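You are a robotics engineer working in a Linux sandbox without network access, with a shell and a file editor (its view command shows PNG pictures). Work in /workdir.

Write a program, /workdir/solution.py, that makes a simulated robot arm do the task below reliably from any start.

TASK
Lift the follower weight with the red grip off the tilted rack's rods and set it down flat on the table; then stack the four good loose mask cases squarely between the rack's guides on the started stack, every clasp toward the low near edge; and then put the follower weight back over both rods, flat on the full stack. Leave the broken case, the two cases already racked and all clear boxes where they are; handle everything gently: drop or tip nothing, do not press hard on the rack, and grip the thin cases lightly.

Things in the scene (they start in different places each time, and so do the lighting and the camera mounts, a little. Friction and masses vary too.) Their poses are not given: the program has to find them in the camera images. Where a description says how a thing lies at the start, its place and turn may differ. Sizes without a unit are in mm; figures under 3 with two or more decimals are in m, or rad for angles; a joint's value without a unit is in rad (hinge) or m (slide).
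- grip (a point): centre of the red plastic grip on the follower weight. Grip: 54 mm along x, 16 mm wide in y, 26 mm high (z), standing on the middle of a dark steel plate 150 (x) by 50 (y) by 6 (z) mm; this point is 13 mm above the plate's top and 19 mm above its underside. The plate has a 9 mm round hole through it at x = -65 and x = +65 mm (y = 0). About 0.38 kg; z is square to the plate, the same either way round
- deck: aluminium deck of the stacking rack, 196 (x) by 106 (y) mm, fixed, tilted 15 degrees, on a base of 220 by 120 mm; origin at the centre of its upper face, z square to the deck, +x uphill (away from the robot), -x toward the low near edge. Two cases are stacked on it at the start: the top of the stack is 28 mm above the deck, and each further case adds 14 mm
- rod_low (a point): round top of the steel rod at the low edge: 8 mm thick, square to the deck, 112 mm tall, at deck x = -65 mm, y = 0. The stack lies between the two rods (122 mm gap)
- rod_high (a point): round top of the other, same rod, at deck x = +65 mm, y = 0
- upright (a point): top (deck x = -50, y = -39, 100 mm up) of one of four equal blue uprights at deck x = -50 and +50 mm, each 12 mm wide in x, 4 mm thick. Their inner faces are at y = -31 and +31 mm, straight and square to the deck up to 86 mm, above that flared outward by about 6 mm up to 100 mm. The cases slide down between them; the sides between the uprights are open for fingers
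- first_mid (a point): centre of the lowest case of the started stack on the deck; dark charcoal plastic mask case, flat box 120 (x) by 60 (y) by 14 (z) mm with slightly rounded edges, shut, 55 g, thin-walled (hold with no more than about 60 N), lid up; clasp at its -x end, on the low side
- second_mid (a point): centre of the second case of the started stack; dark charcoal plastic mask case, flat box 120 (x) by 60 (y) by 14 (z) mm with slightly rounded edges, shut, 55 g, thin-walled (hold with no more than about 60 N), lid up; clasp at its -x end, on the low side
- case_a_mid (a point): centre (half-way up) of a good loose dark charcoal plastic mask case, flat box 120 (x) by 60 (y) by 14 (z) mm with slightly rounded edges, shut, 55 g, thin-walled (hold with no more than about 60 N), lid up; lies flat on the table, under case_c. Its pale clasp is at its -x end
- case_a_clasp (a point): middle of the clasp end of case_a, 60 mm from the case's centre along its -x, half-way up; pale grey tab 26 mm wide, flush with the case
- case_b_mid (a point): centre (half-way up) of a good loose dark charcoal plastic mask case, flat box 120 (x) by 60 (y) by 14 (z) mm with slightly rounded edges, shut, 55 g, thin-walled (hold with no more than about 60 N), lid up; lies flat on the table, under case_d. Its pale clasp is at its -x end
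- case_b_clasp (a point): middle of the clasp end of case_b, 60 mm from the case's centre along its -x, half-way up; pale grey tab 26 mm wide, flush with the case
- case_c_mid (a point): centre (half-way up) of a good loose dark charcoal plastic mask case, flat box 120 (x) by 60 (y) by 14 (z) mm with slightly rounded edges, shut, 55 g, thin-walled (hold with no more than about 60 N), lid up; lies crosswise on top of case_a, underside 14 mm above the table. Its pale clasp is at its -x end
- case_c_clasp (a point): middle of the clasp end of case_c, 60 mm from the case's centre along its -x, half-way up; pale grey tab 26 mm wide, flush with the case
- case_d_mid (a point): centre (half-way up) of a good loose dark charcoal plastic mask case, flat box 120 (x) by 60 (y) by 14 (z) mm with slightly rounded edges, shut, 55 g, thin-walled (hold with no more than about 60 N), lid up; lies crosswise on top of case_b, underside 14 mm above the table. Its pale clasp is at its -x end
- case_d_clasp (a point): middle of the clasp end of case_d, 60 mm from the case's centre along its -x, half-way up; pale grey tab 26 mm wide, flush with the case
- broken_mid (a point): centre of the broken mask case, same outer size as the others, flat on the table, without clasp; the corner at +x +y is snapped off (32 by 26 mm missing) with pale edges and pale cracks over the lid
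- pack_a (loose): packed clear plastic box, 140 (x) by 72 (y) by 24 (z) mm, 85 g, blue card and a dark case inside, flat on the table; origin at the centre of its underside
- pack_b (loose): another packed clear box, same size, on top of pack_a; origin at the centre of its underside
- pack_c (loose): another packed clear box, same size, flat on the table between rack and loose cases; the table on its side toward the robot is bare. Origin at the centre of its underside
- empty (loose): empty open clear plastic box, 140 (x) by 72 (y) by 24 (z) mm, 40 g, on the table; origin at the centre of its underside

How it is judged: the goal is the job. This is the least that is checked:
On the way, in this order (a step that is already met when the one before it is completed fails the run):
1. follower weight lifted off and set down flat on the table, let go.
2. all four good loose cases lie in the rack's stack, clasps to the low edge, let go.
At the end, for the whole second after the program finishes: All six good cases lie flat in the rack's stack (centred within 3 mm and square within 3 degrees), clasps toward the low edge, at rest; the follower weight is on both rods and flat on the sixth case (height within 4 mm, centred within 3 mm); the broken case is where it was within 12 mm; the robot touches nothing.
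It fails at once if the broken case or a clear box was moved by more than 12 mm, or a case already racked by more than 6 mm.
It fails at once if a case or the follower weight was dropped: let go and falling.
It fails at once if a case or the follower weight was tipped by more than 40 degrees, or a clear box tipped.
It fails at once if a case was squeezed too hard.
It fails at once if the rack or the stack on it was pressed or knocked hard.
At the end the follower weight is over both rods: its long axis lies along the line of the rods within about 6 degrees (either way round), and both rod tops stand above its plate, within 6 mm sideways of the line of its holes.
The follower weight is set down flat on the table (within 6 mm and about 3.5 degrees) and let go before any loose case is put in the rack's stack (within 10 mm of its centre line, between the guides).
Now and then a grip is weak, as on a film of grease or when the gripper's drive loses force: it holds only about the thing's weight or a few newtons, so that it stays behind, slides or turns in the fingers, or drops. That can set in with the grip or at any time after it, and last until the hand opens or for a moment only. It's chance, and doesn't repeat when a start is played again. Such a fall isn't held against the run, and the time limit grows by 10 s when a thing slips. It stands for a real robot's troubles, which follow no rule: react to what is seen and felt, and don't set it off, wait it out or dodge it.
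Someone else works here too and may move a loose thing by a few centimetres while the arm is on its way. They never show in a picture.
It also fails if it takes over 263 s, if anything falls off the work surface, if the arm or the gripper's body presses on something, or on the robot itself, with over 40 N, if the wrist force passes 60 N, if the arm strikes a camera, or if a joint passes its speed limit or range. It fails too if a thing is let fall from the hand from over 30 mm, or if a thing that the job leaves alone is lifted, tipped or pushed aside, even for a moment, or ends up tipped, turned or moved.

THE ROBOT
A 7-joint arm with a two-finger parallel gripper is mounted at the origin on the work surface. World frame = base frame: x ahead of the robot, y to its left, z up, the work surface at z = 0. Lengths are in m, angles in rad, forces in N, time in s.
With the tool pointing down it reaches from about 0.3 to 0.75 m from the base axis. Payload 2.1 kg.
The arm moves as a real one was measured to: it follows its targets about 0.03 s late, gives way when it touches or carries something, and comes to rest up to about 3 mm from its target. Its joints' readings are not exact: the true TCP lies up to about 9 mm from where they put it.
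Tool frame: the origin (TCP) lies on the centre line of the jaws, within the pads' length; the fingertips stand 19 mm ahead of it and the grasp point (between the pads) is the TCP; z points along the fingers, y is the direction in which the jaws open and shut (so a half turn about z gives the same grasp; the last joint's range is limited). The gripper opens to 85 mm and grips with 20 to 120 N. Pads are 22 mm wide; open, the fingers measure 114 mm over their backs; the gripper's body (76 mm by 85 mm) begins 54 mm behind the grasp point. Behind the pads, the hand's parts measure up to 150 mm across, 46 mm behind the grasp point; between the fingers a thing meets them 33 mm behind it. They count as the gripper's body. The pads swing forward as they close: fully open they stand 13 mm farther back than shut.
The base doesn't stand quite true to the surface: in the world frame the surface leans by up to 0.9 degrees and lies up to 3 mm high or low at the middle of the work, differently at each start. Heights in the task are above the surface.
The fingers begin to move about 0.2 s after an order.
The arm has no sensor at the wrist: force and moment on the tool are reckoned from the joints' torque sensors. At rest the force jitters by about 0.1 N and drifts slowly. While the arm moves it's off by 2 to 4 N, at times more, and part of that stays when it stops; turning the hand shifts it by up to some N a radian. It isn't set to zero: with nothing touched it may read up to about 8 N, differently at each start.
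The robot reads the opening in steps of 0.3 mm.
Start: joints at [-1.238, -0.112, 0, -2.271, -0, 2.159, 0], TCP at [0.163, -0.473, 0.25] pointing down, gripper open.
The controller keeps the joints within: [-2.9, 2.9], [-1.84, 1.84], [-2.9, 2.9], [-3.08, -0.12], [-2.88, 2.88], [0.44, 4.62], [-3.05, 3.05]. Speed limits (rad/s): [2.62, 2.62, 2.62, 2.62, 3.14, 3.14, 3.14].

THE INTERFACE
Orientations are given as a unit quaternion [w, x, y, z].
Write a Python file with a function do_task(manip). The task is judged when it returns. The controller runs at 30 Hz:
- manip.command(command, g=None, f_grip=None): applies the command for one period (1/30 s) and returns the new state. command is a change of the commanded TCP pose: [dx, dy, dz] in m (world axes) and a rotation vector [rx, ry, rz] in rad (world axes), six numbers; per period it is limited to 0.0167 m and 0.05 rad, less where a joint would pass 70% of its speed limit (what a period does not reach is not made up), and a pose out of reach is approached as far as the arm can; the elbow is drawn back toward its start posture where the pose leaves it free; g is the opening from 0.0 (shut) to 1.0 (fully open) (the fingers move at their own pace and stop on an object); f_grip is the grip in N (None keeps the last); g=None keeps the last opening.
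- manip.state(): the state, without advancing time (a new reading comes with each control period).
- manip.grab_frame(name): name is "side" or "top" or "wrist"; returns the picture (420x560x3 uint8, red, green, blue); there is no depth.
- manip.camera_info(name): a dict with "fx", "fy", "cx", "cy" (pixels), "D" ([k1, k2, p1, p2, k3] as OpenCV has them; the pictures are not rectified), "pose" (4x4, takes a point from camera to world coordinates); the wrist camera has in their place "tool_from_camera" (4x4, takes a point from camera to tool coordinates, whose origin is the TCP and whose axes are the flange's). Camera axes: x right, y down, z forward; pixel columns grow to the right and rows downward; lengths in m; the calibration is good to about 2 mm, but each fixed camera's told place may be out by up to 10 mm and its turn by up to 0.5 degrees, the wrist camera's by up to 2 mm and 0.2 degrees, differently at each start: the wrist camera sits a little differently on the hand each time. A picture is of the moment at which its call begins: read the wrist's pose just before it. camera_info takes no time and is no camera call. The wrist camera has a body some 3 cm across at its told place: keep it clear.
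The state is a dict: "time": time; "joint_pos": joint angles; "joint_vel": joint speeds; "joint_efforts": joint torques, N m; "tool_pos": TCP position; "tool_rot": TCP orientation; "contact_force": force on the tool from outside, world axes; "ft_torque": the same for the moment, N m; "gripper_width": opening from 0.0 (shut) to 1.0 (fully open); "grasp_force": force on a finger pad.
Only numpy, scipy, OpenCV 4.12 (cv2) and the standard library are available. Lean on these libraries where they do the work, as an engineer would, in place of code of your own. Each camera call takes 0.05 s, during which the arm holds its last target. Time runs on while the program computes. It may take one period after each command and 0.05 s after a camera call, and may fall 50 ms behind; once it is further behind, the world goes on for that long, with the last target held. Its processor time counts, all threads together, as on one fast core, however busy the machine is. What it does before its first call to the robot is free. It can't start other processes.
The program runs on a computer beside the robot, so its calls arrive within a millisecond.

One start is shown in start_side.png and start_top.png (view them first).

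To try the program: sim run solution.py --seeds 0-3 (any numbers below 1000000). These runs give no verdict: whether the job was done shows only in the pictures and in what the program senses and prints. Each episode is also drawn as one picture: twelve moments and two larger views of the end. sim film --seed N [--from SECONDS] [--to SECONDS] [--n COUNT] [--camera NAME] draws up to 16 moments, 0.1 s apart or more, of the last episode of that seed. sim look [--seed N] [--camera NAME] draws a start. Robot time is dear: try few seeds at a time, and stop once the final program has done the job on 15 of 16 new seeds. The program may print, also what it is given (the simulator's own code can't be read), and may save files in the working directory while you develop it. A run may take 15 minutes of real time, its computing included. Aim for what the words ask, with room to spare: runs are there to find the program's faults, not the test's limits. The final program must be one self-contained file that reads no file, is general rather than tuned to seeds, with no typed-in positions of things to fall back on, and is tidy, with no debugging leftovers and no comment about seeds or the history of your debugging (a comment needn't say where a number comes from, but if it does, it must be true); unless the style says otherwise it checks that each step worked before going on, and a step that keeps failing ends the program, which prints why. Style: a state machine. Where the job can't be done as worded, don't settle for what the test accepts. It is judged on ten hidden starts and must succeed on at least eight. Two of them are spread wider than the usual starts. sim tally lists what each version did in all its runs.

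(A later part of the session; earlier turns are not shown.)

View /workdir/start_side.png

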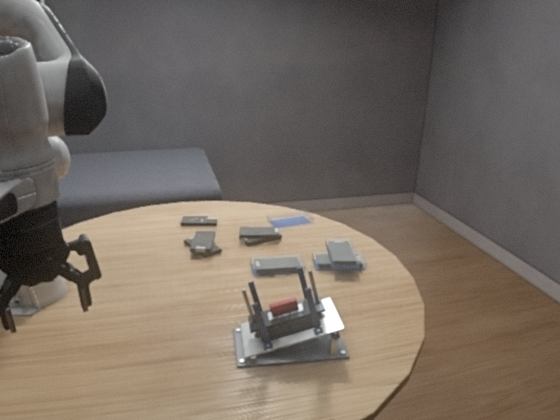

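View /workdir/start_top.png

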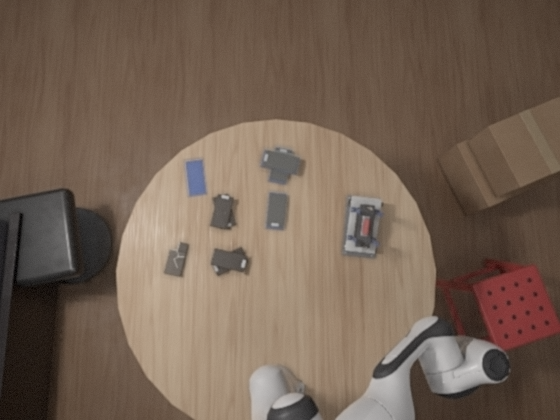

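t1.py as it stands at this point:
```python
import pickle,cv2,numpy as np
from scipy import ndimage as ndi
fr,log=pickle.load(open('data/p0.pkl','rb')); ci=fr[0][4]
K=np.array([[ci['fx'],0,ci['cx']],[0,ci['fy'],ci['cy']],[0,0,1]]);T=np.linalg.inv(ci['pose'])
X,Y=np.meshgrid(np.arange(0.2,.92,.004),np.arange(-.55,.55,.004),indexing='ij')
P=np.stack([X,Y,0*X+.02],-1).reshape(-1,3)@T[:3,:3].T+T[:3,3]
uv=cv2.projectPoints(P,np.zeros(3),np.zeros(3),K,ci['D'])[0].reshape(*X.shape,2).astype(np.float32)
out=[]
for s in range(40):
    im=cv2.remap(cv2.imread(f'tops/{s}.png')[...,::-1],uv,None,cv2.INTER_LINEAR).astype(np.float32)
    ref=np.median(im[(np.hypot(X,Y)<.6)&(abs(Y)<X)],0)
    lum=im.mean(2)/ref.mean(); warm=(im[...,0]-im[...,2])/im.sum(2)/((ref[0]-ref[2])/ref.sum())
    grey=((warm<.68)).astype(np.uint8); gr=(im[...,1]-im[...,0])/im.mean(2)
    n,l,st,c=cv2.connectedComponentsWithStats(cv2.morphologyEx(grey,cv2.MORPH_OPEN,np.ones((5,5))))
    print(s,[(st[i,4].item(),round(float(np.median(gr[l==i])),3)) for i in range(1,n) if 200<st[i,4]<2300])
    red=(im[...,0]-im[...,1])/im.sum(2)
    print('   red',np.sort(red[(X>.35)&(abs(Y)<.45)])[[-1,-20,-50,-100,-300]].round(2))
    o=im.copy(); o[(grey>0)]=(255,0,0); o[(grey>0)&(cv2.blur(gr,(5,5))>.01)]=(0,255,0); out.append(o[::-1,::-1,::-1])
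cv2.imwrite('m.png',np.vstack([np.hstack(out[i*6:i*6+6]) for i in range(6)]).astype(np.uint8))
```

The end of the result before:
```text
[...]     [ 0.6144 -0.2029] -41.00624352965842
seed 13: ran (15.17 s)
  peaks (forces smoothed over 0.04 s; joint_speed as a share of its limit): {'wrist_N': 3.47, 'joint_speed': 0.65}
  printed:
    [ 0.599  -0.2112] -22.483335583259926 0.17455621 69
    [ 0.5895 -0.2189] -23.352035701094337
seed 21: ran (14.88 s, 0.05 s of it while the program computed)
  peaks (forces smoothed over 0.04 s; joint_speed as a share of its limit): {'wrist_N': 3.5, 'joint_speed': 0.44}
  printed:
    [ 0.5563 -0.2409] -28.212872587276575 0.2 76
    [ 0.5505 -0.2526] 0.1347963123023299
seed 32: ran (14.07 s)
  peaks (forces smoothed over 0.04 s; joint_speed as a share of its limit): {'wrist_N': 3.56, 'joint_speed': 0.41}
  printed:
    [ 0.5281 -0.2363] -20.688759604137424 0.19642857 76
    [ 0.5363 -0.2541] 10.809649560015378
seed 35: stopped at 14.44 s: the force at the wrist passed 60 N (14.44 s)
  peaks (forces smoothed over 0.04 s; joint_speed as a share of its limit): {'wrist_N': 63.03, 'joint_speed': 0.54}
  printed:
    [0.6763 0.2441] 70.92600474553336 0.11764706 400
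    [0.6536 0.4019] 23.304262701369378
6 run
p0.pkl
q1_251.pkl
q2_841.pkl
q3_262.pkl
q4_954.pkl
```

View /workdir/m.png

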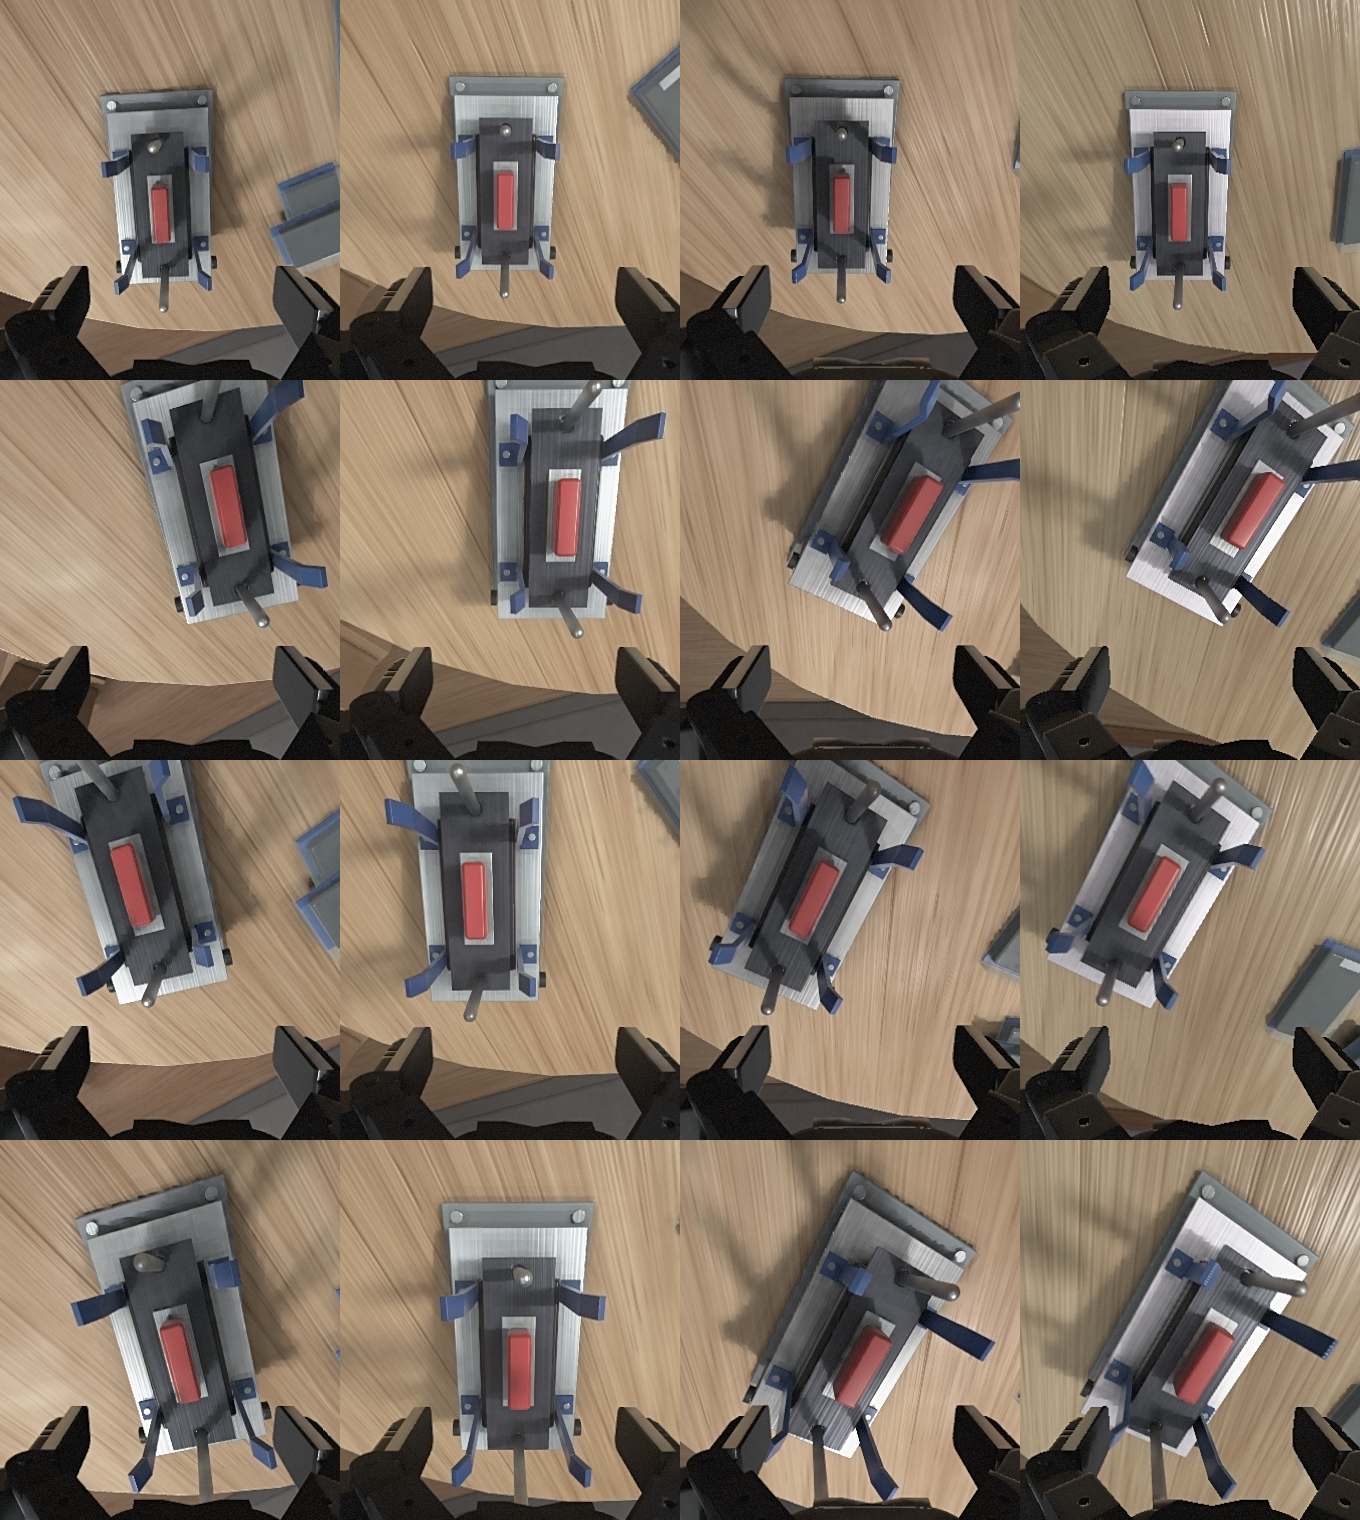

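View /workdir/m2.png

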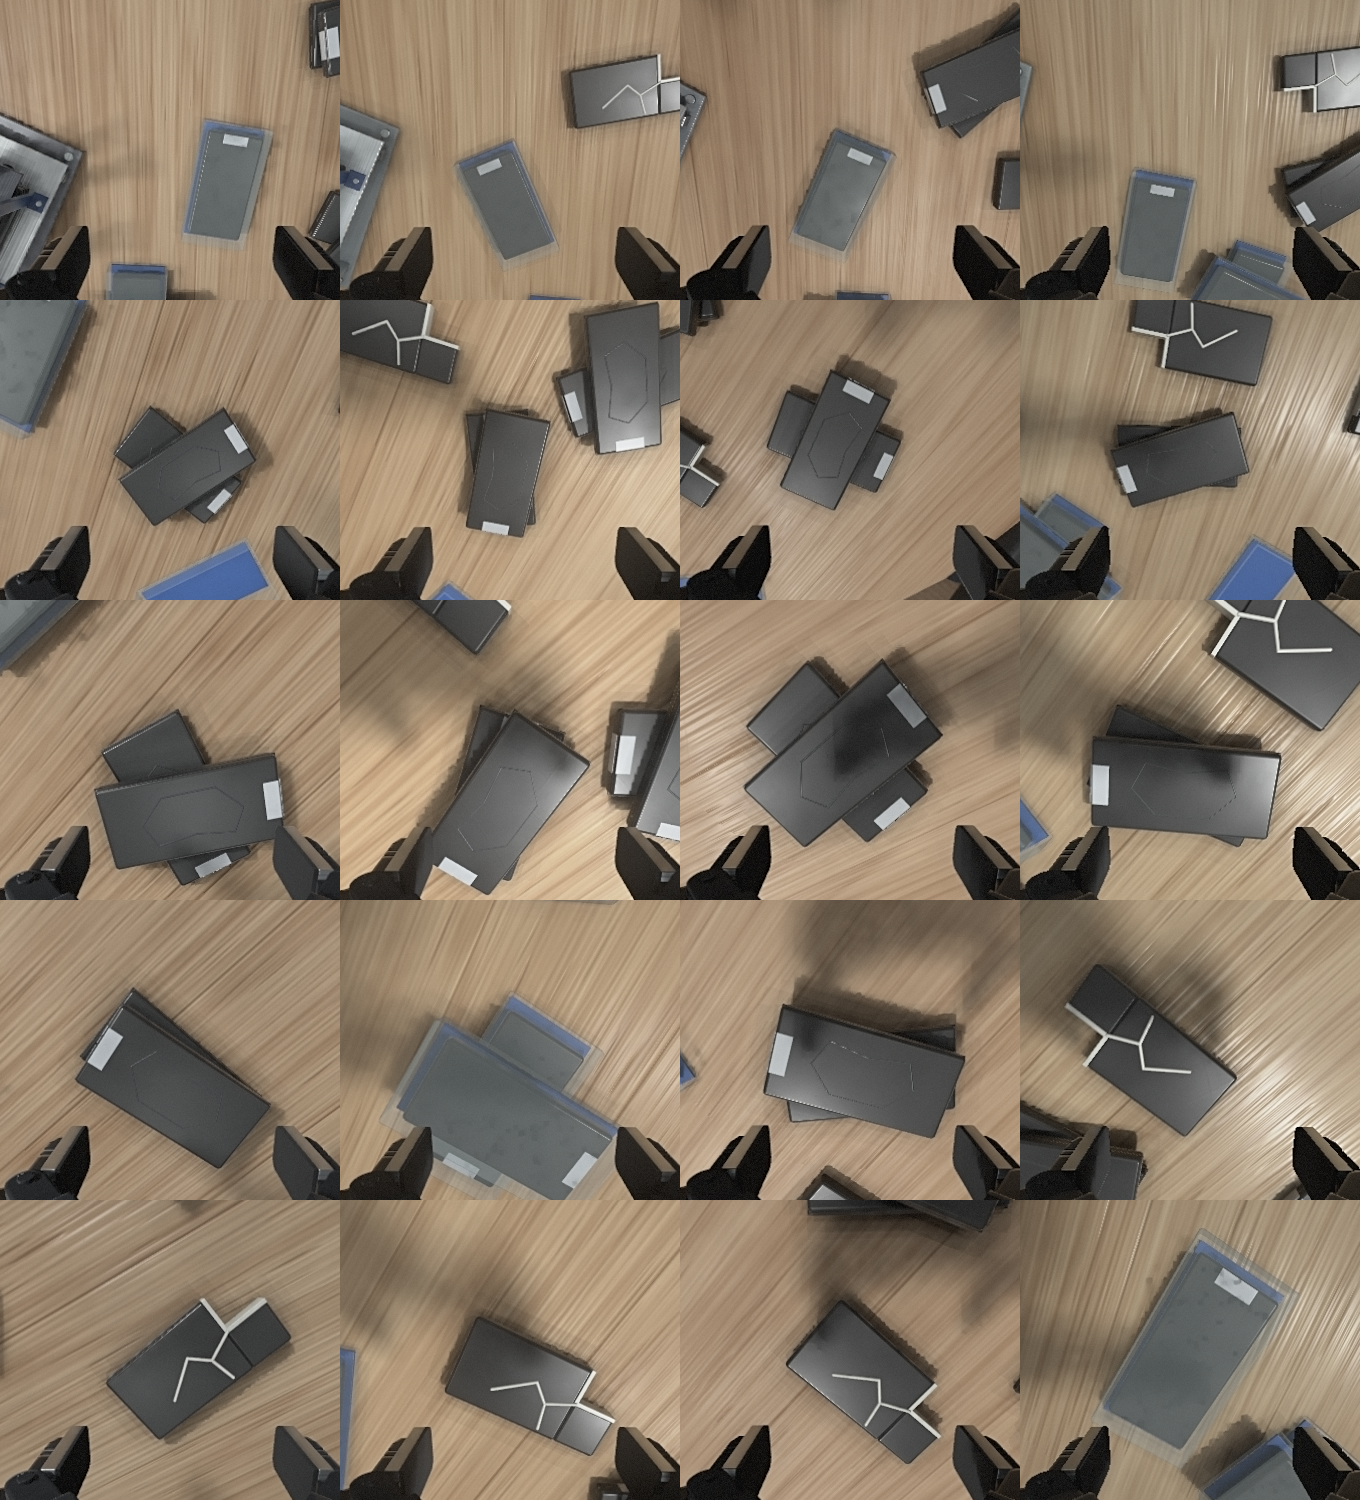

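```bash
cd /workdir; cat > part_vision.py <<'E'
"""Stack four mask cases in a tilted rack, under the follower weight.

The top camera gives a coarse map of the table. Everything that is grasped or
threaded is measured with the wrist camera, by fitting the edges of a small
solid model to the picture. What the hand holds and the rack it goes into are
measured from the same viewpoint, so errors of the arm and the camera mount
cancel. The job itself is the state machine in class Job.

Lengths are in m, poses are 4x4 matrices, and a_in_b is the pose of a in b.
"""
import itertools
from collections import namedtuple

import cv2
import numpy as np
from scipy import ndimage, optimize
from scipy.spatial.transform import Rotation

MM = 1e-3
DEG = np.pi / 180
RATE = 30

CASE_HEIGHT = 14 * MM
CASE_WIDTH = 60 * MM
CLASP_SIZE = (11 * MM, 26 * MM)
CLASP_X = -54.5 * MM
GRIP_WIDTH = 16 * MM
GRIP_TOP = 32 * MM          # above the follower's underside
DECK_TILT = 15 * DEG
DECK_HEIGHT = 42 * MM       # of the deck's centre above the table
ROD_HEIGHT = 112 * MM
STARTED_STACK = 2
FULL_STACK = 6
MAX_OPENING = 85 * MM


# ---------------------------------------------------------------- geometry

def pose(xyz=(0, 0, 0), yaw=0.0, pitch=0.0, roll=0.0):
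    result = np.eye(4)
    result[:3, :3] = Rotation.from_euler("ZYX", [yaw, pitch, roll]).as_matrix()
    result[:3, 3] = xyz
    return result


def shift(x=0.0, y=0.0, z=0.0):
    result = np.eye(4)
    result[:3, 3] = x, y, z
    return result


def from_twist(twist):
    """Pose from a translation and a rotation vector."""
    result = shift(*twist[:3])
    result[:3, :3] = Rotation.from_rotvec(twist[3:]).as_matrix()
    return result


def to_twist(transform):
    return np.r_[transform[:3, 3], Rotation.from_matrix(transform[:3, :3]).as_rotvec()]


def apply(transform, points):
    return points @ transform[:3, :3].T + transform[:3, 3]


def yaw_of(transform):
    return np.arctan2(transform[1, 0], transform[0, 0])


def azimuth(point):
    return np.arctan2(point[1], point[0])


def wrap(angle):
    return (angle + np.pi) % (2 * np.pi) - np.pi


def unit(vectors):
    return vectors / (np.linalg.norm(vectors, axis=-1, keepdims=True) + 1e-12)


inv = np.linalg.inv
DOWN = pose(roll=np.pi)
HALF_TURN = pose(yaw=np.pi)


def tip_reach(opening):
    """How far the fingertips stand ahead of the TCP: the pads swing on links."""
    link = 57.5 * MM
    return 19 * MM - link + np.sqrt(link ** 2 - (opening / 2 - 5.5 * MM) ** 2)


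# ------------------------------------------------------------ solid models

# A part is a box, grown by `radius`. `edge` says how its outline shows in a
# picture (see edge_strength); a part without one only hides other parts.
Part = namedtuple("Part", "pose half radius edge")


def part(centre, size, edge=None, radius=0.0, roll=0.0):
    """Part with its measures in mm."""
    half = np.maximum(np.array(size) / 2 - radius, 0) * MM
    return Part(pose(np.array(centre) * MM, roll=roll), half, radius * MM, edge)


def rack_model():
    parts = [part((0, 0, 0), (196, 106, 0), "any")]
    for x in (-65, 65):
        parts.append(part((x, 0, 71), (8, 8, 82), "any", radius=4))
    for x, side in itertools.product((-50, 50), (-1, 1)):
        parts.append(part((x, 33 * side, 45), (12, 4, 82), "blue"))
        parts.append(part((x, 36 * side, 93), (12, 4, 15.2), "blue", roll=-side * np.arctan2(6, 14)))
    return parts


def placed(parts, where, keep_edges=False):
    return [Part(where @ p.pose, p.half, p.radius, p.edge if keep_edges else None) for p in parts]


# Origins: the middle of the underside for a case and the follower, the deck's for the rack.
CASE = [part((0, 0, 7), (120, 60, 14), "dark", radius=1.5),
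        part((CLASP_X / MM, 0, 14.1), (CLASP_SIZE[0] / MM, CLASP_SIZE[1] / MM, 0), "pale")]
FOLLOWER = [part((0, 0, 3), (150, 50, 6), "dark"),
            part((0, 0, 19), (54, 16, 26), "red", radius=2.5)]
RACK = rack_model()


def rack_with_stack(count):
    return RACK + [part((0, 0, 7 * count), (120, 60, 14 * count))]


def outline(item, eye, spacing):
    """Points on a part's outline as seen from eye, and the outward directions there."""
    eye = apply(inv(item.pose), eye)
    points, outward = [], []
    for along in range(3):
        length = 2 * item.half[along] - spacing
        if length <= 0:
            continue
        across = [axis for axis in range(3) if axis != along]
        for signs in itertools.product((-1, 1), repeat=2):
            facing = signs * eye[across] > item.half[across]
            if facing[0] == facing[1]:
                continue
            line = np.zeros((int(length / spacing) + 1, 3))
            line[:, along] = np.linspace(-length / 2, length / 2, len(line))
            line[:, across] = signs * item.half[across]
            normal = unit(np.cross(np.eye(3)[along], line - eye))
            points.append(line)
            outward.append(normal * np.sign(normal[:, across] @ signs)[:, None])
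    if not item.half[:2].any():     # a rod: add its round top
        top = item.half * (0, 0, 1)
        ray = unit(top - eye)
        first = unit(np.cross(ray, (1, 0, 0)))
        angles = np.linspace(0, 2 * np.pi, 24, endpoint=False)[:, None]
        ring = np.cos(angles) * first + np.sin(angles) * np.cross(ray, first)
        outward.append(ring[ring[:, 2] > -0.05])
        points.append(np.tile(top, (len(outward[-1]), 1)))
    outward = np.vstack(outward)
    return apply(item.pose, np.vstack(points) + item.radius * outward), outward @ item.pose[:3, :3].T


def hidden_by(item, eye, points):
    """Which points have the part between them and the eye."""
    to_part = inv(item.pose)
    eye = apply(to_part, eye)
    rays = apply(to_part, points) - eye + 1e-12
    half = item.half + item.radius + np.array([1, 1, 0]) * MM
    bounds = np.stack([(-half - eye) / rays, (half - eye) / rays])
    enter, leave = bounds.min(0).max(1), bounds.max(0).min(1)
    return (enter <= leave) & (enter < 0.995)


# ---------------------------------------------------------------- pictures

class Picture:
    """An undistorted picture with the pose of its camera in the world."""

    def __init__(self, image, info, camera):
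        self.matrix = np.array([[info["fx"], 0, info["cx"]], [0, info["fy"], info["cy"]], [0, 0, 1]])
        maps = cv2.initUndistortRectifyMap(self.matrix, np.asarray(info["D"], float), None,
                                           self.matrix, image.shape[1::-1], cv2.CV_32FC1)
        self.rgb = cv2.remap(image, *maps, cv2.INTER_CUBIC).astype(np.float32)
        self.camera = camera
        self.usable = np.zeros(image.shape[:2], np.uint8)
        self.usable[5:-5, 5:-5] = 1

    def project(self, points):
        local = apply(inv(self.camera), points)
        return (local @ self.matrix[:2].T) / np.maximum(local[..., 2:], 0.01)

    def colours(self, pixels):
        return cv2.remap(self.rgb, pixels.astype(np.float32), None, cv2.INTER_LINEAR)

    def shows(self, pixels):
        flat = pixels.reshape(1, -1, 2).astype(np.float32) if pixels.ndim == 2 else pixels.astype(np.float32)
        return cv2.remap(self.usable, flat, None, cv2.INTER_NEAREST).reshape(pixels.shape[:-1]) > 0

    def plan_view(self, grid, height):
        """The picture laid onto a level grid of (x, y), and where that is usable."""
        pixels = self.project(np.dstack([grid, np.full(grid.shape[:2], height)]))
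        return self.colours(pixels), self.shows(pixels)

    def mask_hand(self, tool, opening):
        tip = tip_reach(opening) / MM
        gap = opening / 2 / MM
        blocks = [[(-13, 13), (-45, 45), (-70, -38)]]
        for side in (-1, 1):
            blocks.append([(-12, 12), (side * (gap - 1), side * (gap + 17)), (tip - 45, tip + 1)])
            blocks.append([(-19, 12), (side * (gap - 3), side * 80), (-70, tip - 37)])
        for block in blocks:
            corners = apply(tool, np.array(list(itertools.product(*block))) * MM)
            cv2.fillConvexPoly(self.usable, cv2.convexHull(self.project(corners).round().astype(np.int32)), 0)


def make_grid(x_range, y_range, cell):
    return np.dstack(np.meshgrid(np.arange(*x_range, cell), np.arange(*y_range, cell), indexing="ij"))


def warmth(rgb):
    """High on the wooden table, in light or shade; near zero on anything grey."""
    return (rgb[..., 0] - rgb[..., 2]) / (rgb.sum(-1) + 30)


def redness(rgb):
    return (rgb[..., 0] - rgb[..., 1] - np.abs(rgb[..., 1] - rgb[..., 2])) / (rgb.sum(-1) + 30)


# ------------------------------------------------------------ edge fitting

Fit = namedtuple("Fit", "pose support")
PROFILE_STEP = 0.5      # pixels
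WEAKEST_EDGE = 0.05


def edge_strength(profiles, edge):
    """Strength of the given kind of edge along colour profiles that run outward."""
    slope = ndimage.gaussian_filter1d(profiles, 1.3, axis=1, order=1) / PROFILE_STEP
    slope /= ndimage.gaussian_filter1d(profiles.mean(2), 4, axis=1)[..., None] + 20
    light, warm = slope.mean(2), slope[..., 0] - slope[..., 2]
    if edge == "dark":
        return light + warm
    if edge == "pale":
        return -light
    if edge == "blue":
        return 0.5 * light + warm
    if edge == "red":
        return slope[..., 1] - slope[..., 0]
    return np.hypot(light, 1.5 * warm)


def match_edges(picture, parts, where, reach):
    """Look for the model's outline within reach pixels of where it is expected.

    Returns model points, the picture normals and the edge's place along them,
    a weight (zero where no edge was found) and the index of each point's part.
    """
    eye = apply(inv(where), picture.camera[:3, 3])
    offsets = np.arange(-reach - 2, reach + 2.01, PROFILE_STEP)
    rows = []
    for index, item in enumerate(parts):
        if item.edge is None:
            continue
        points, outward = outline(item, eye, 1.5 * MM if item.edge == "pale" else 3 * MM)
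        pixels = picture.project(apply(where, points))
        seen = picture.shows(pixels)
        for other in parts:
            if other is not item and item.edge != "pale":
                seen &= ~hidden_by(other, eye, points)
        if not seen.any():
            continue
        points, pixels = points[seen], pixels[seen]
        outward = outward[seen]
        normals = unit(picture.project(apply(where, points + outward * MM)) - pixels)
        line = pixels[:, None] + normals[:, None] * offsets[:, None]
        sideways = normals[:, None, ::-1] * (1, -1)
        profiles = sum(picture.colours(line + k * sideways) for k in (-1, 0, 1)) / 3
        strength = edge_strength(profiles, item.edge)
        peaks = (strength == ndimage.maximum_filter1d(strength, 3, axis=1)) & (np.abs(offsets) <= reach)
        score = peaks * picture.shows(line) * strength * np.exp(-0.5 * (offsets / reach) ** 2)
        best = np.clip(score.argmax(1), 1, len(offsets) - 2)
        before, top, after = (strength[np.arange(len(best)), best + k] for k in (-1, 0, 1))
        found = offsets[best] + PROFILE_STEP * np.clip((after - before) / (4 * top - 2 * before - 2 * after + 1e-9), -1, 1)
        weights = np.where(score.max(1) > WEAKEST_EDGE, np.clip(top / 0.2, 0, 1), 0)
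        rows.append((points, normals, (pixels * normals).sum(1) + found, weights, np.full(len(best), index)))
    return [np.concatenate(column) for column in zip(*rows)] if rows else None


def fit_model(pictures, parts, guess, spread, reaches=(8, 5, 3, 2)):
    """Fit a model's pose to the edges in the pictures.

    spread is how far the guess may be off: x, y, z in mm and the turns about
    them in degrees, in the model's frame. The fit's support is, for each part,
    the share of its visible outline that lies on an edge.
    """
    spread = np.array(spread, float) * np.repeat([MM, DEG], 3)
    scaled = np.zeros(6)
    for reach in reaches:
        where = guess @ from_twist(scaled * spread)
        matches = [(p, m) for p in pictures if (m := match_edges(p, parts, where, reach))]
        if not matches:
            return Fit(guess, np.zeros(len(parts)))
        weights = np.concatenate([m[3] for _, m in matches])

        def misses(values):
            trial = guess @ from_twist(values * spread)
            return np.concatenate([(p.project(apply(trial, m[0])) * m[1]).sum(1) - m[2] for p, m in matches])

        def residuals(values):
            miss = misses(values) / (0.25 * reach)
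            return np.r_[0.5 * weights * np.sign(miss) * np.sqrt(np.log1p(miss ** 2)), values]

        scaled = optimize.least_squares(residuals, scaled, method="lm", ftol=1e-3, max_nfev=60).x
    on_edge = (weights > 0) & (np.abs(misses(scaled)) < 1.2)
    owners = np.concatenate([m[4] for _, m in matches])
    support = np.bincount(owners, on_edge, len(parts)) / np.maximum(np.bincount(owners, minlength=len(parts)), 1)
    return Fit(guess @ from_twist(scaled * spread), support)

E
cat > dv.py <<'E'
import pickle,glob,time
from part_vision import *
np.set_printoptions(precision=2,suppress=True,linewidth=200)
def tool_of(st):
    T=shift(*st['tool_pos']); T[:3,:3]=Rotation.from_quat(st['tool_rot'],scalar_first=True).as_matrix(); return T
def pic(f,mount=None):
    tag,cam,st,im,ci=f
    if cam!='wrist': return Picture(im,ci,np.array(ci['pose']))
    T=tool_of(st); p=Picture(im,ci,T@(ci['tool_from_camera'] if mount is None else mount)); p.mask_hand(T,st['gripper_width']*.085); p.tool=T; return p
def draw(p,items,k=3,crop=(130,0,430,400),reach=2):
    im=p.rgb.copy(); im[p.usable==0]=im[p.usable==0]*.7+(0,25,0)
    im=cv2.resize(im.clip(0,255).astype(np.uint8)[...,::-1],None,fx=k,fy=k,interpolation=cv2.INTER_CUBIC)
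    for parts,T in items:
        m=match_edges(p,parts,T,reach)
        if not m: continue
        px=p.project(apply(T,m[0])); r=m[2]-(px*m[1]).sum(1)
        for q,n,e,w in zip(px,m[1],r,m[3]):
            a=tuple(((q+.5)*k-.5).round().astype(int).tolist()); b=tuple(((q+n*e*4+.5)*k-.5).round().astype(int).tolist())
            if w>0: cv2.line(im,a,b,(0,255,255),1)
            cv2.circle(im,a,1,(0,255,0) if w>0 else (0,0,255),-1)
    return im[crop[1]*k:crop[3]*k,crop[0]*k:crop[2]*k]
def desc(T): return np.r_[T[:3,3]*1e3,Rotation.from_matrix(T[:3,:3]).as_euler('ZYX',degrees=True)]
def sheet(ims,n,name='m.png'):
    ims=list(ims)+[ims[0]*0]*(-len(ims)%n); cv2.imwrite(name,np.vstack([np.hstack(ims[i:i+n]) for i in range(0,len(ims),n)]))
D=[pickle.load(open(f,'rb'))[0] for f in sorted(glob.glob('data/q*'))]
E
cat > t2.py <<'E'
from dv import *
ims=[]
for d in D:
    P=[pic(f) for f in d[3:7]]
    p=P[0]; c=apply(p.tool,np.array([0,0,.17])); g=make_grid((c[0]-.08,c[0]+.08),(c[1]-.08,c[1]+.08),.001)
    im,ok=p.plan_view(g,.098); m=(redness(im)>.12)&ok; q=g[m]; e=np.linalg.eigh(np.cov(q.T))[1][:,1]; e*=np.sign(e[0])
    T=pose(np.r_[q.mean(0),.098],azimuth(e),-DECK_TILT)@shift(z=-.060)
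    M=rack_with_stack(2)+placed(FOLLOWER,shift(z=.028),True)
    t=time.time(); f=fit_model(P[:1],M,T,(8,8,8,1,1,5),(10,6,4,2)); print(desc(T),desc(f.pose),f.support,time.time()-t)
    f=fit_model(P,M,f.pose,(5,5,5,1,1,3),(4,3,2)); print('all',desc(f.pose),f.support)
    for p in P:
        g=fit_model([p],M,f.pose,(5,5,5,1,1,3),(3,2)); print('    ',desc(shift(z=-.1)@inv(f.pose)@g.pose@shift(z=.1)))
    ims+=[draw(P[k],[(M,f.pose)],crop=(150,0,450,380),k=3) for k in (1,2,3)]
sheet([ims[i] for i in (3,4,5,9,10,11)],3); sheet([ims[i] for i in (4,5)],2,'m2.png')
E
python3 t2.py
```

View /workdir/m2.png

```text
[ 625.28 -205.69   40.04  -26.77  -15.     -0.  ] [ 619.41 -202.51   54.36  -25.96  -16.05   -0.48] [0.96 1.   0.95 0.46 0.85 0.   0.85 0.73 0.95 0.41 0.95 0.   0.4  0.69] 0.2110764980316162
all [ 619.97 -201.69   54.17  -25.91  -16.08   -0.24] [0.92 0.94 0.82 0.55 0.78 0.2  0.66 0.46 0.75 0.41 0.72 0.   0.39 0.46]
     [-0.04 -0.53  0.25 -0.05  0.02 -0.26]
     [ 0.23  0.16 -0.29 -0.01  0.12 -0.14]
     [ 0.35  0.4   0.84  0.09  0.17 -0.16]
     [-0.02  0.23  0.17 -0.02 -0.02  0.01]
[ 605.31 -225.77   40.04  -23.14  -15.      0.  ] [ 600.94 -223.74   48.64  -23.05  -14.78    0.  ] [0.96 0.74 0.85 0.47 0.9  0.47 0.85 0.61 0.95 0.68 0.95 0.   0.4  0.87] 0.20650696754455566
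all [ 601.1  -223.36   49.39  -23.1   -14.77    0.04] [0.99 0.75 0.72 0.33 0.79 0.37 0.69 0.5  0.87 0.64 0.82 0.   0.37 0.79]
     [-0.19 -0.38 -0.67  0.05 -0.   -0.02]
     [ 0.09 -0.06 -0.03  0.02  0.08 -0.  ]
     [ 0.26  0.28  0.43 -0.01  0.11 -0.09]
     [ 0.03  0.36 -0.15 -0.04 -0.11 -0.11]
[ 562.42 -261.11   40.04  -29.07  -15.      0.  ] [ 556.14 -258.03   53.5   -28.78  -14.86   -0.86] [0.98 0.83 0.97 0.   0.8  0.46 0.95 0.73 1.   0.73 0.95 0.   0.37 0.92] 0.21476054191589355
all [ 556.08 -258.47   53.78  -28.76  -14.7    -0.94] [0.97 0.82 0.92 0.06 0.47 0.67 0.82 0.46 0.79 0.7  0.88 0.   0.45 0.82]
     [-0.5   0.31 -0.14 -0.02 -0.15  0.06]
     [ 0.16 -0.22  0.49  0.05  0.12  0.02]
     [ 0.15 -0.1   0.04  0.04  0.01 -0.  ]
     [ 0.01 -0.04 -0.06 -0.1  -0.06  0.01]
[ 545.42 -261.48   40.04  -21.68  -15.     -0.  ] [ 540.47 -259.13   51.22  -21.21  -15.73   -0.07] [0.96 0.72 0.84 0.45 0.85 0.44 0.9  0.64 0.95 0.7  0.95 0.   0.42 0.94] 0.23676443099975586
all [ 540.79 -258.98   51.9   -21.2   -15.57    0.12] [0.98 0.67 0.85 0.32 0.7  0.7  0.68 0.39 0.72 0.76 0.82 0.   0.46 0.64]
     [-0.72  0.09 -0.49 -0.02 -0.18 -0.19]
     [ 0.13  0.41  0.19  0.08  0.06 -0.19]
     [ 0.06 -0.26 -0.58  0.09 -0.04 -0.18]
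     [ 0.16  0.81 -0.07 -0.02 -0.14 -0.17]
```

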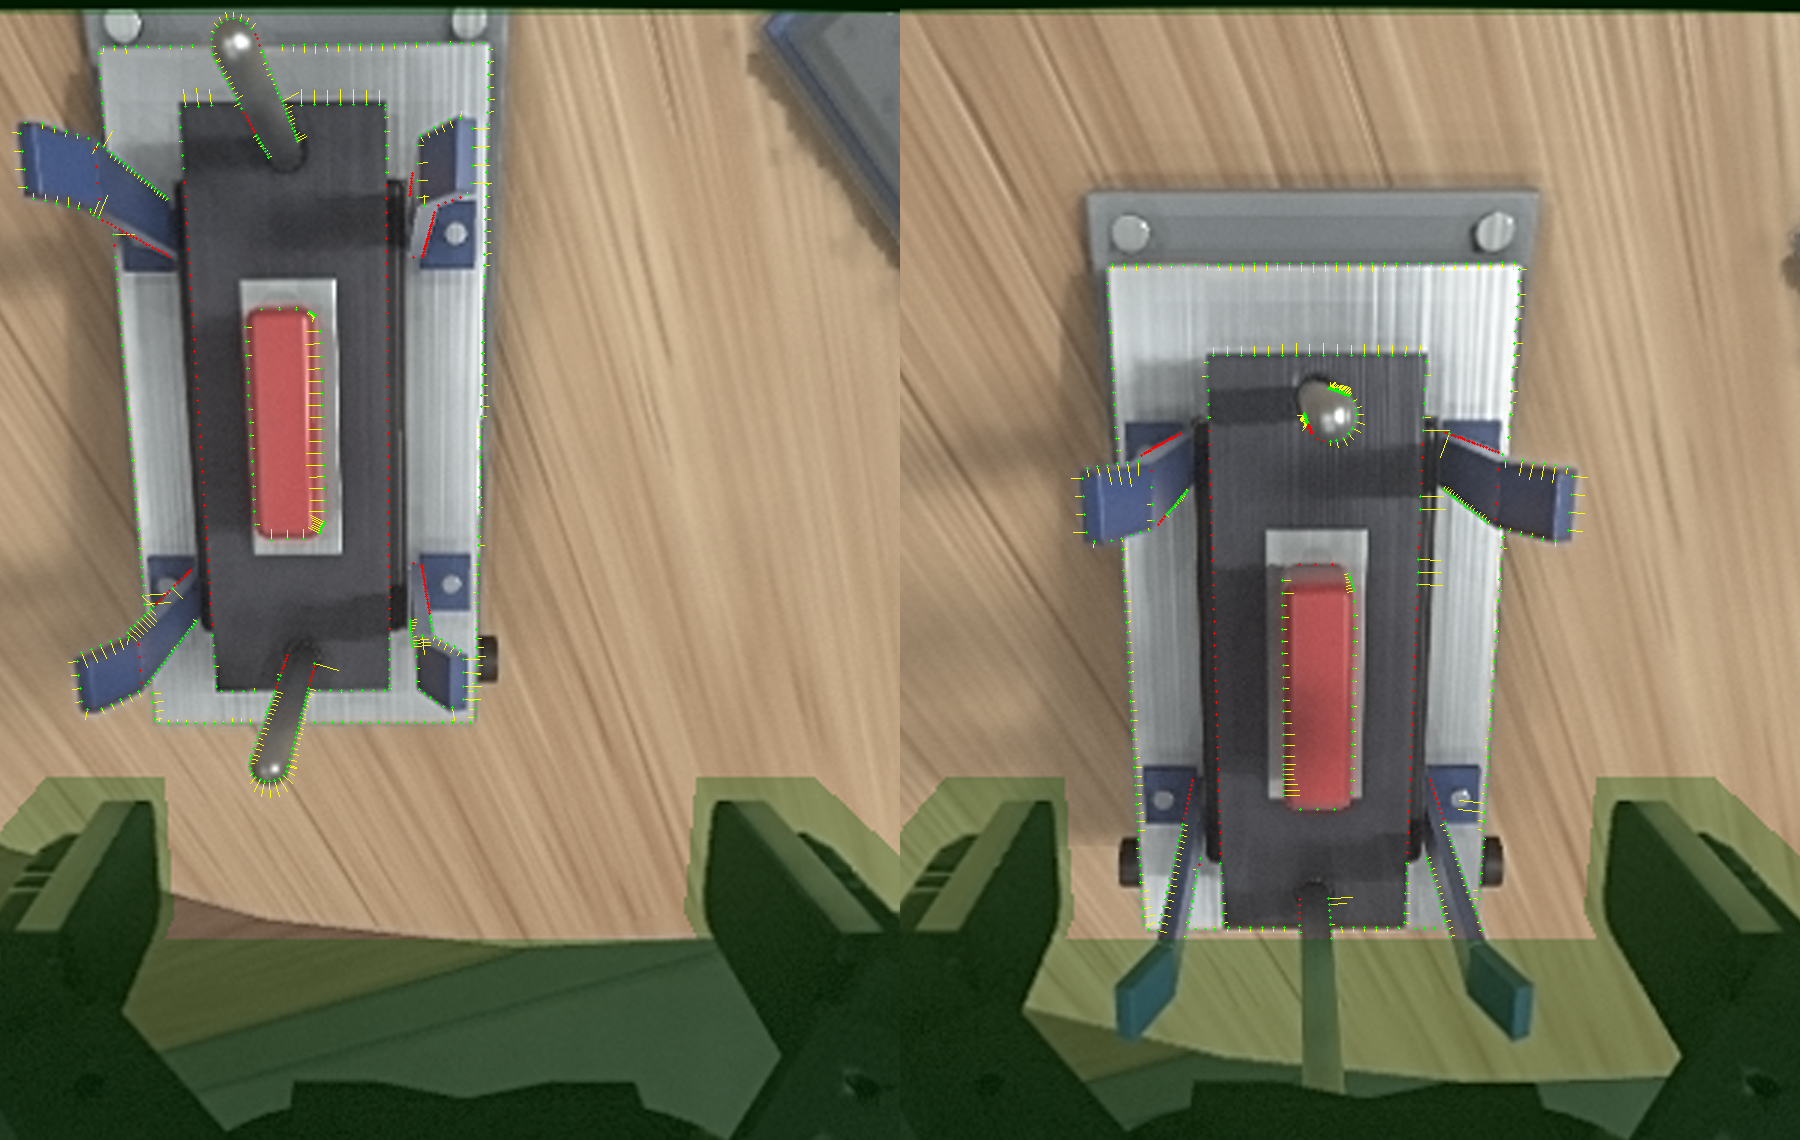

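```bash
cd /workdir; python3 - <<'E'
s=open('part_vision.py').read()
s=s.replace("(-45, 45), (-70, -38)]]","(-45, 45), (-75, -57)]]").replace("DECK_HEIGHT = 42","DECK_HEIGHT = 52")
s=s.replace('(12, 4, 82), "blue")','(12, 4, 82))')
open('part_vision.py','w').write(s)
E
cat > t3.py <<'E'
from dv import *
S=[]
for d in D:
    P=[pic(f) for f in d[3:7]]
    p=P[0]; c=apply(p.tool,np.array([0,0,.17])); g=make_grid((c[0]-.08,c[0]+.08),(c[1]-.08,c[1]+.08),.001)
    im,ok=p.plan_view(g,.11); m=(redness(im)>.12)&ok; q=g[m]; e=np.linalg.eigh(np.cov(q.T))[1][:,1]; e*=np.sign(e[0])
    T=pose(np.r_[q.mean(0),.11],azimuth(e),-DECK_TILT)@shift(z=-.060)
    M=rack_with_stack(2)+placed(FOLLOWER,shift(-.0005,z=.028),True)
    f=fit_model(P[:1],M,T,(8,8,8,1,1,5),(10,6,4,2))
    f=fit_model(P,M,f.pose,(5,5,5,1,1,3),(4,3,2)); S.append([P,f.pose]); print(desc(f.pose))
def model(v):
    parts=[part((0,0,0),(196+v[0],106+v[1],0),'any')]
    for x in (-65,65): parts.append(part((x,0,71+v[2]),(8+v[3],8+v[3],82+v[3]),'any',radius=4+v[3]/2))
    for x,side in itertools.product((-50,50),(-1,1)):
        parts.append(part((x,33*side,45),(12,4,82)))
        parts.append(part((x,(36+v[4])*side,93+v[5]),(12+v[7],4,15.2),'blue',roll=-side*np.radians(23.2+5*v[6])))
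    return parts+[part((0,0,14),(120,60,28)),part((-.5,0,31+v[8]),(150,50,6),'dark'),part((-.5,0,47),(54,16,26),None)]
def cost(v):
    c=0;M=model(v)
    for P,T in S:
        for p in P:
            m=match_edges(p,M,T,2); r=m[2]-(p.project(apply(T,m[0]))*m[1]).sum(1); c-=(m[3]*np.exp(-r**2/.5)).sum()/len(r)
    return c
v=np.zeros(9)
for it in range(3):
    for k in range(9):
        xs=np.linspace(-.8,.8,5)/(1+it*.5); cs=[cost(v+np.eye(9)[k]*x) for x in xs]; a=np.polyfit(xs,cs,2); v[k]+=np.clip(-a[1]/2/a[0],-.8,.8) if a[0]>0 else xs[np.argmin(cs)]
    for s in S: s[1]=fit_model(s[0],model(v),s[1],(5,5,5,1,1,3),(2,2)).pose
    print(v,cost(v))
for P,T in S:
    print(desc(T))
    for p in P:
        g=fit_model([p],model(v),T,(5,5,5,1,1,3),(3,2)); print('    ',desc(shift(z=-.1)@inv(T)@g.pose@shift(z=.1)))
# fingers
for d in D+[pickle.load(open('data/p0.pkl','rb'))[0]]:
  for fr in (d[3],d[6],d[7]):
    p=pic(fr); p.usable[:]=1; w=fr[2]['gripper_width']*85
    M=[part((0,s*(42.5+.5),6-15),(22,1,30),'dark') for s in (-1,1)]
    f=fit_model([p],M,p.tool,(2,2,2,.01,.01,.01),(6,4,2)); print(w,desc(inv(p.tool)@f.pose),f.support)
sheet([draw(p,[(M,f.pose)],k=5,crop=(130,240,450,370))],1)
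E
python3 t3.py
```

View /workdir/m.png

```text
[ 620.   -201.71   54.43  -25.87  -16.09   -0.34]
[ 601.11 -223.37   49.7   -23.09  -14.8     0.01]
[ 556.1  -258.54   54.05  -28.74  -14.73   -0.92]
[ 540.9  -259.04   51.98  -21.15  -15.64    0.08]
[-0.36 -0.25  0.63  0.    0.25  0.26  0.25 -0.64  0.31] -8.141907328241095
[-0.42 -0.28  0.64 -0.01  0.2   0.47  0.25 -0.53  0.37] -8.165504318036788
[-0.42 -0.27  0.71 -0.01  0.21  0.48  0.26 -0.51  0.42] -8.169238551467396
[ 619.99 -201.65   54.3   -25.9   -16.02   -0.37]
     [-0.15 -0.75  0.42 -0.06 -0.01 -0.12]
     [ 0.1  -0.11 -0.03 -0.04  0.03 -0.04]
     [ 0.27  0.27  0.43  0.   -0.01 -0.03]
     [-0.09  0.23  0.39 -0.01  0.01  0.03]
[ 600.98 -223.33   49.76  -23.1   -14.72   -0.  ]
     [-0.17 -0.43 -0.42  0.05  0.03  0.01]
     [-0.01 -0.16  0.19 -0.01  0.02 -0.01]
     [ 0.14  0.29  0.39 -0.01  0.03 -0.05]
     [ 0.04  0.15 -0.07 -0.02 -0.06  0.01]
[ 556.07 -258.57   53.79  -28.7   -14.66   -0.9 ]
     [-0.49  0.46  0.12 -0.07 -0.11  0.  ]
     [ 0.14 -0.13  0.15  0.05  0.06 -0.04]
     [ 0.03  0.02  0.21 -0.01 -0.04 -0.09]
     [-0.04 -0.08  0.08 -0.04 -0.04  0.04]
[ 540.92 -259.08   51.96  -21.14  -15.63    0.08]
     [-0.7   0.07 -0.07 -0.06 -0.04 -0.17]
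     [ 0.11  0.35  0.12  0.05  0.06 -0.16]
     [ 0.05 -0.3  -0.14  0.04  0.02 -0.17]
     [ 0.18  0.58  0.16 -0.02 -0.02 -0.07]
84.94426229508196 [-1.92  0.86 -3.44 -0.    0.   -0.  ] [0.74 0.79]
84.94426229508196 [-1.92  0.88 -3.43 -0.    0.   -0.  ] [0.74 0.68]
84.94426229508196 [-1.8   0.82 -3.51  0.    0.   -0.  ] [0.74 0.68]
84.94426229508196 [-1.13 -0.21 -3.06  0.   -0.    0.  ] [0.71 0.68]
84.94426229508196 [-1.16 -0.23 -3.1   0.   -0.    0.  ] [0.74 0.68]
84.94426229508196 [-1.19 -0.24 -3.03  0.    0.    0.  ] [0.76 0.68]
84.94426229508196 [-1.9   0.67 -2.71  0.   -0.    0.  ] [0.74 0.68]
84.94426229508196 [-1.85  0.62 -2.76  0.    0.    0.  ] [0.71 0.59]
84.94426229508196 [-1.88  0.64 -2.81  0.    0.    0.  ] [0.79 0.71]
84.94426229508196 [-1.37  1.01 -3.02  0.    0.    0.  ] [0.74 0.68]
84.94426229508196 [-1.42  0.98 -3.01  0.   -0.    0.  ] [0.76 0.62]
84.94426229508196 [-1.38  1.02 -3.01  0.    0.    0.  ] [0.76 0.74]
84.94426229508196 [-0.17  0.05 -2.97 -0.    0.   -0.  ] [0.76 0.68]
84.94426229508196 [-0.16  0.06 -2.9  -0.    0.   -0.  ] [0.82 0.68]
84.94426229508196 [-0.16  0.04 -2.82 -0.    0.   -0.  ] [0.79 0.71]
```

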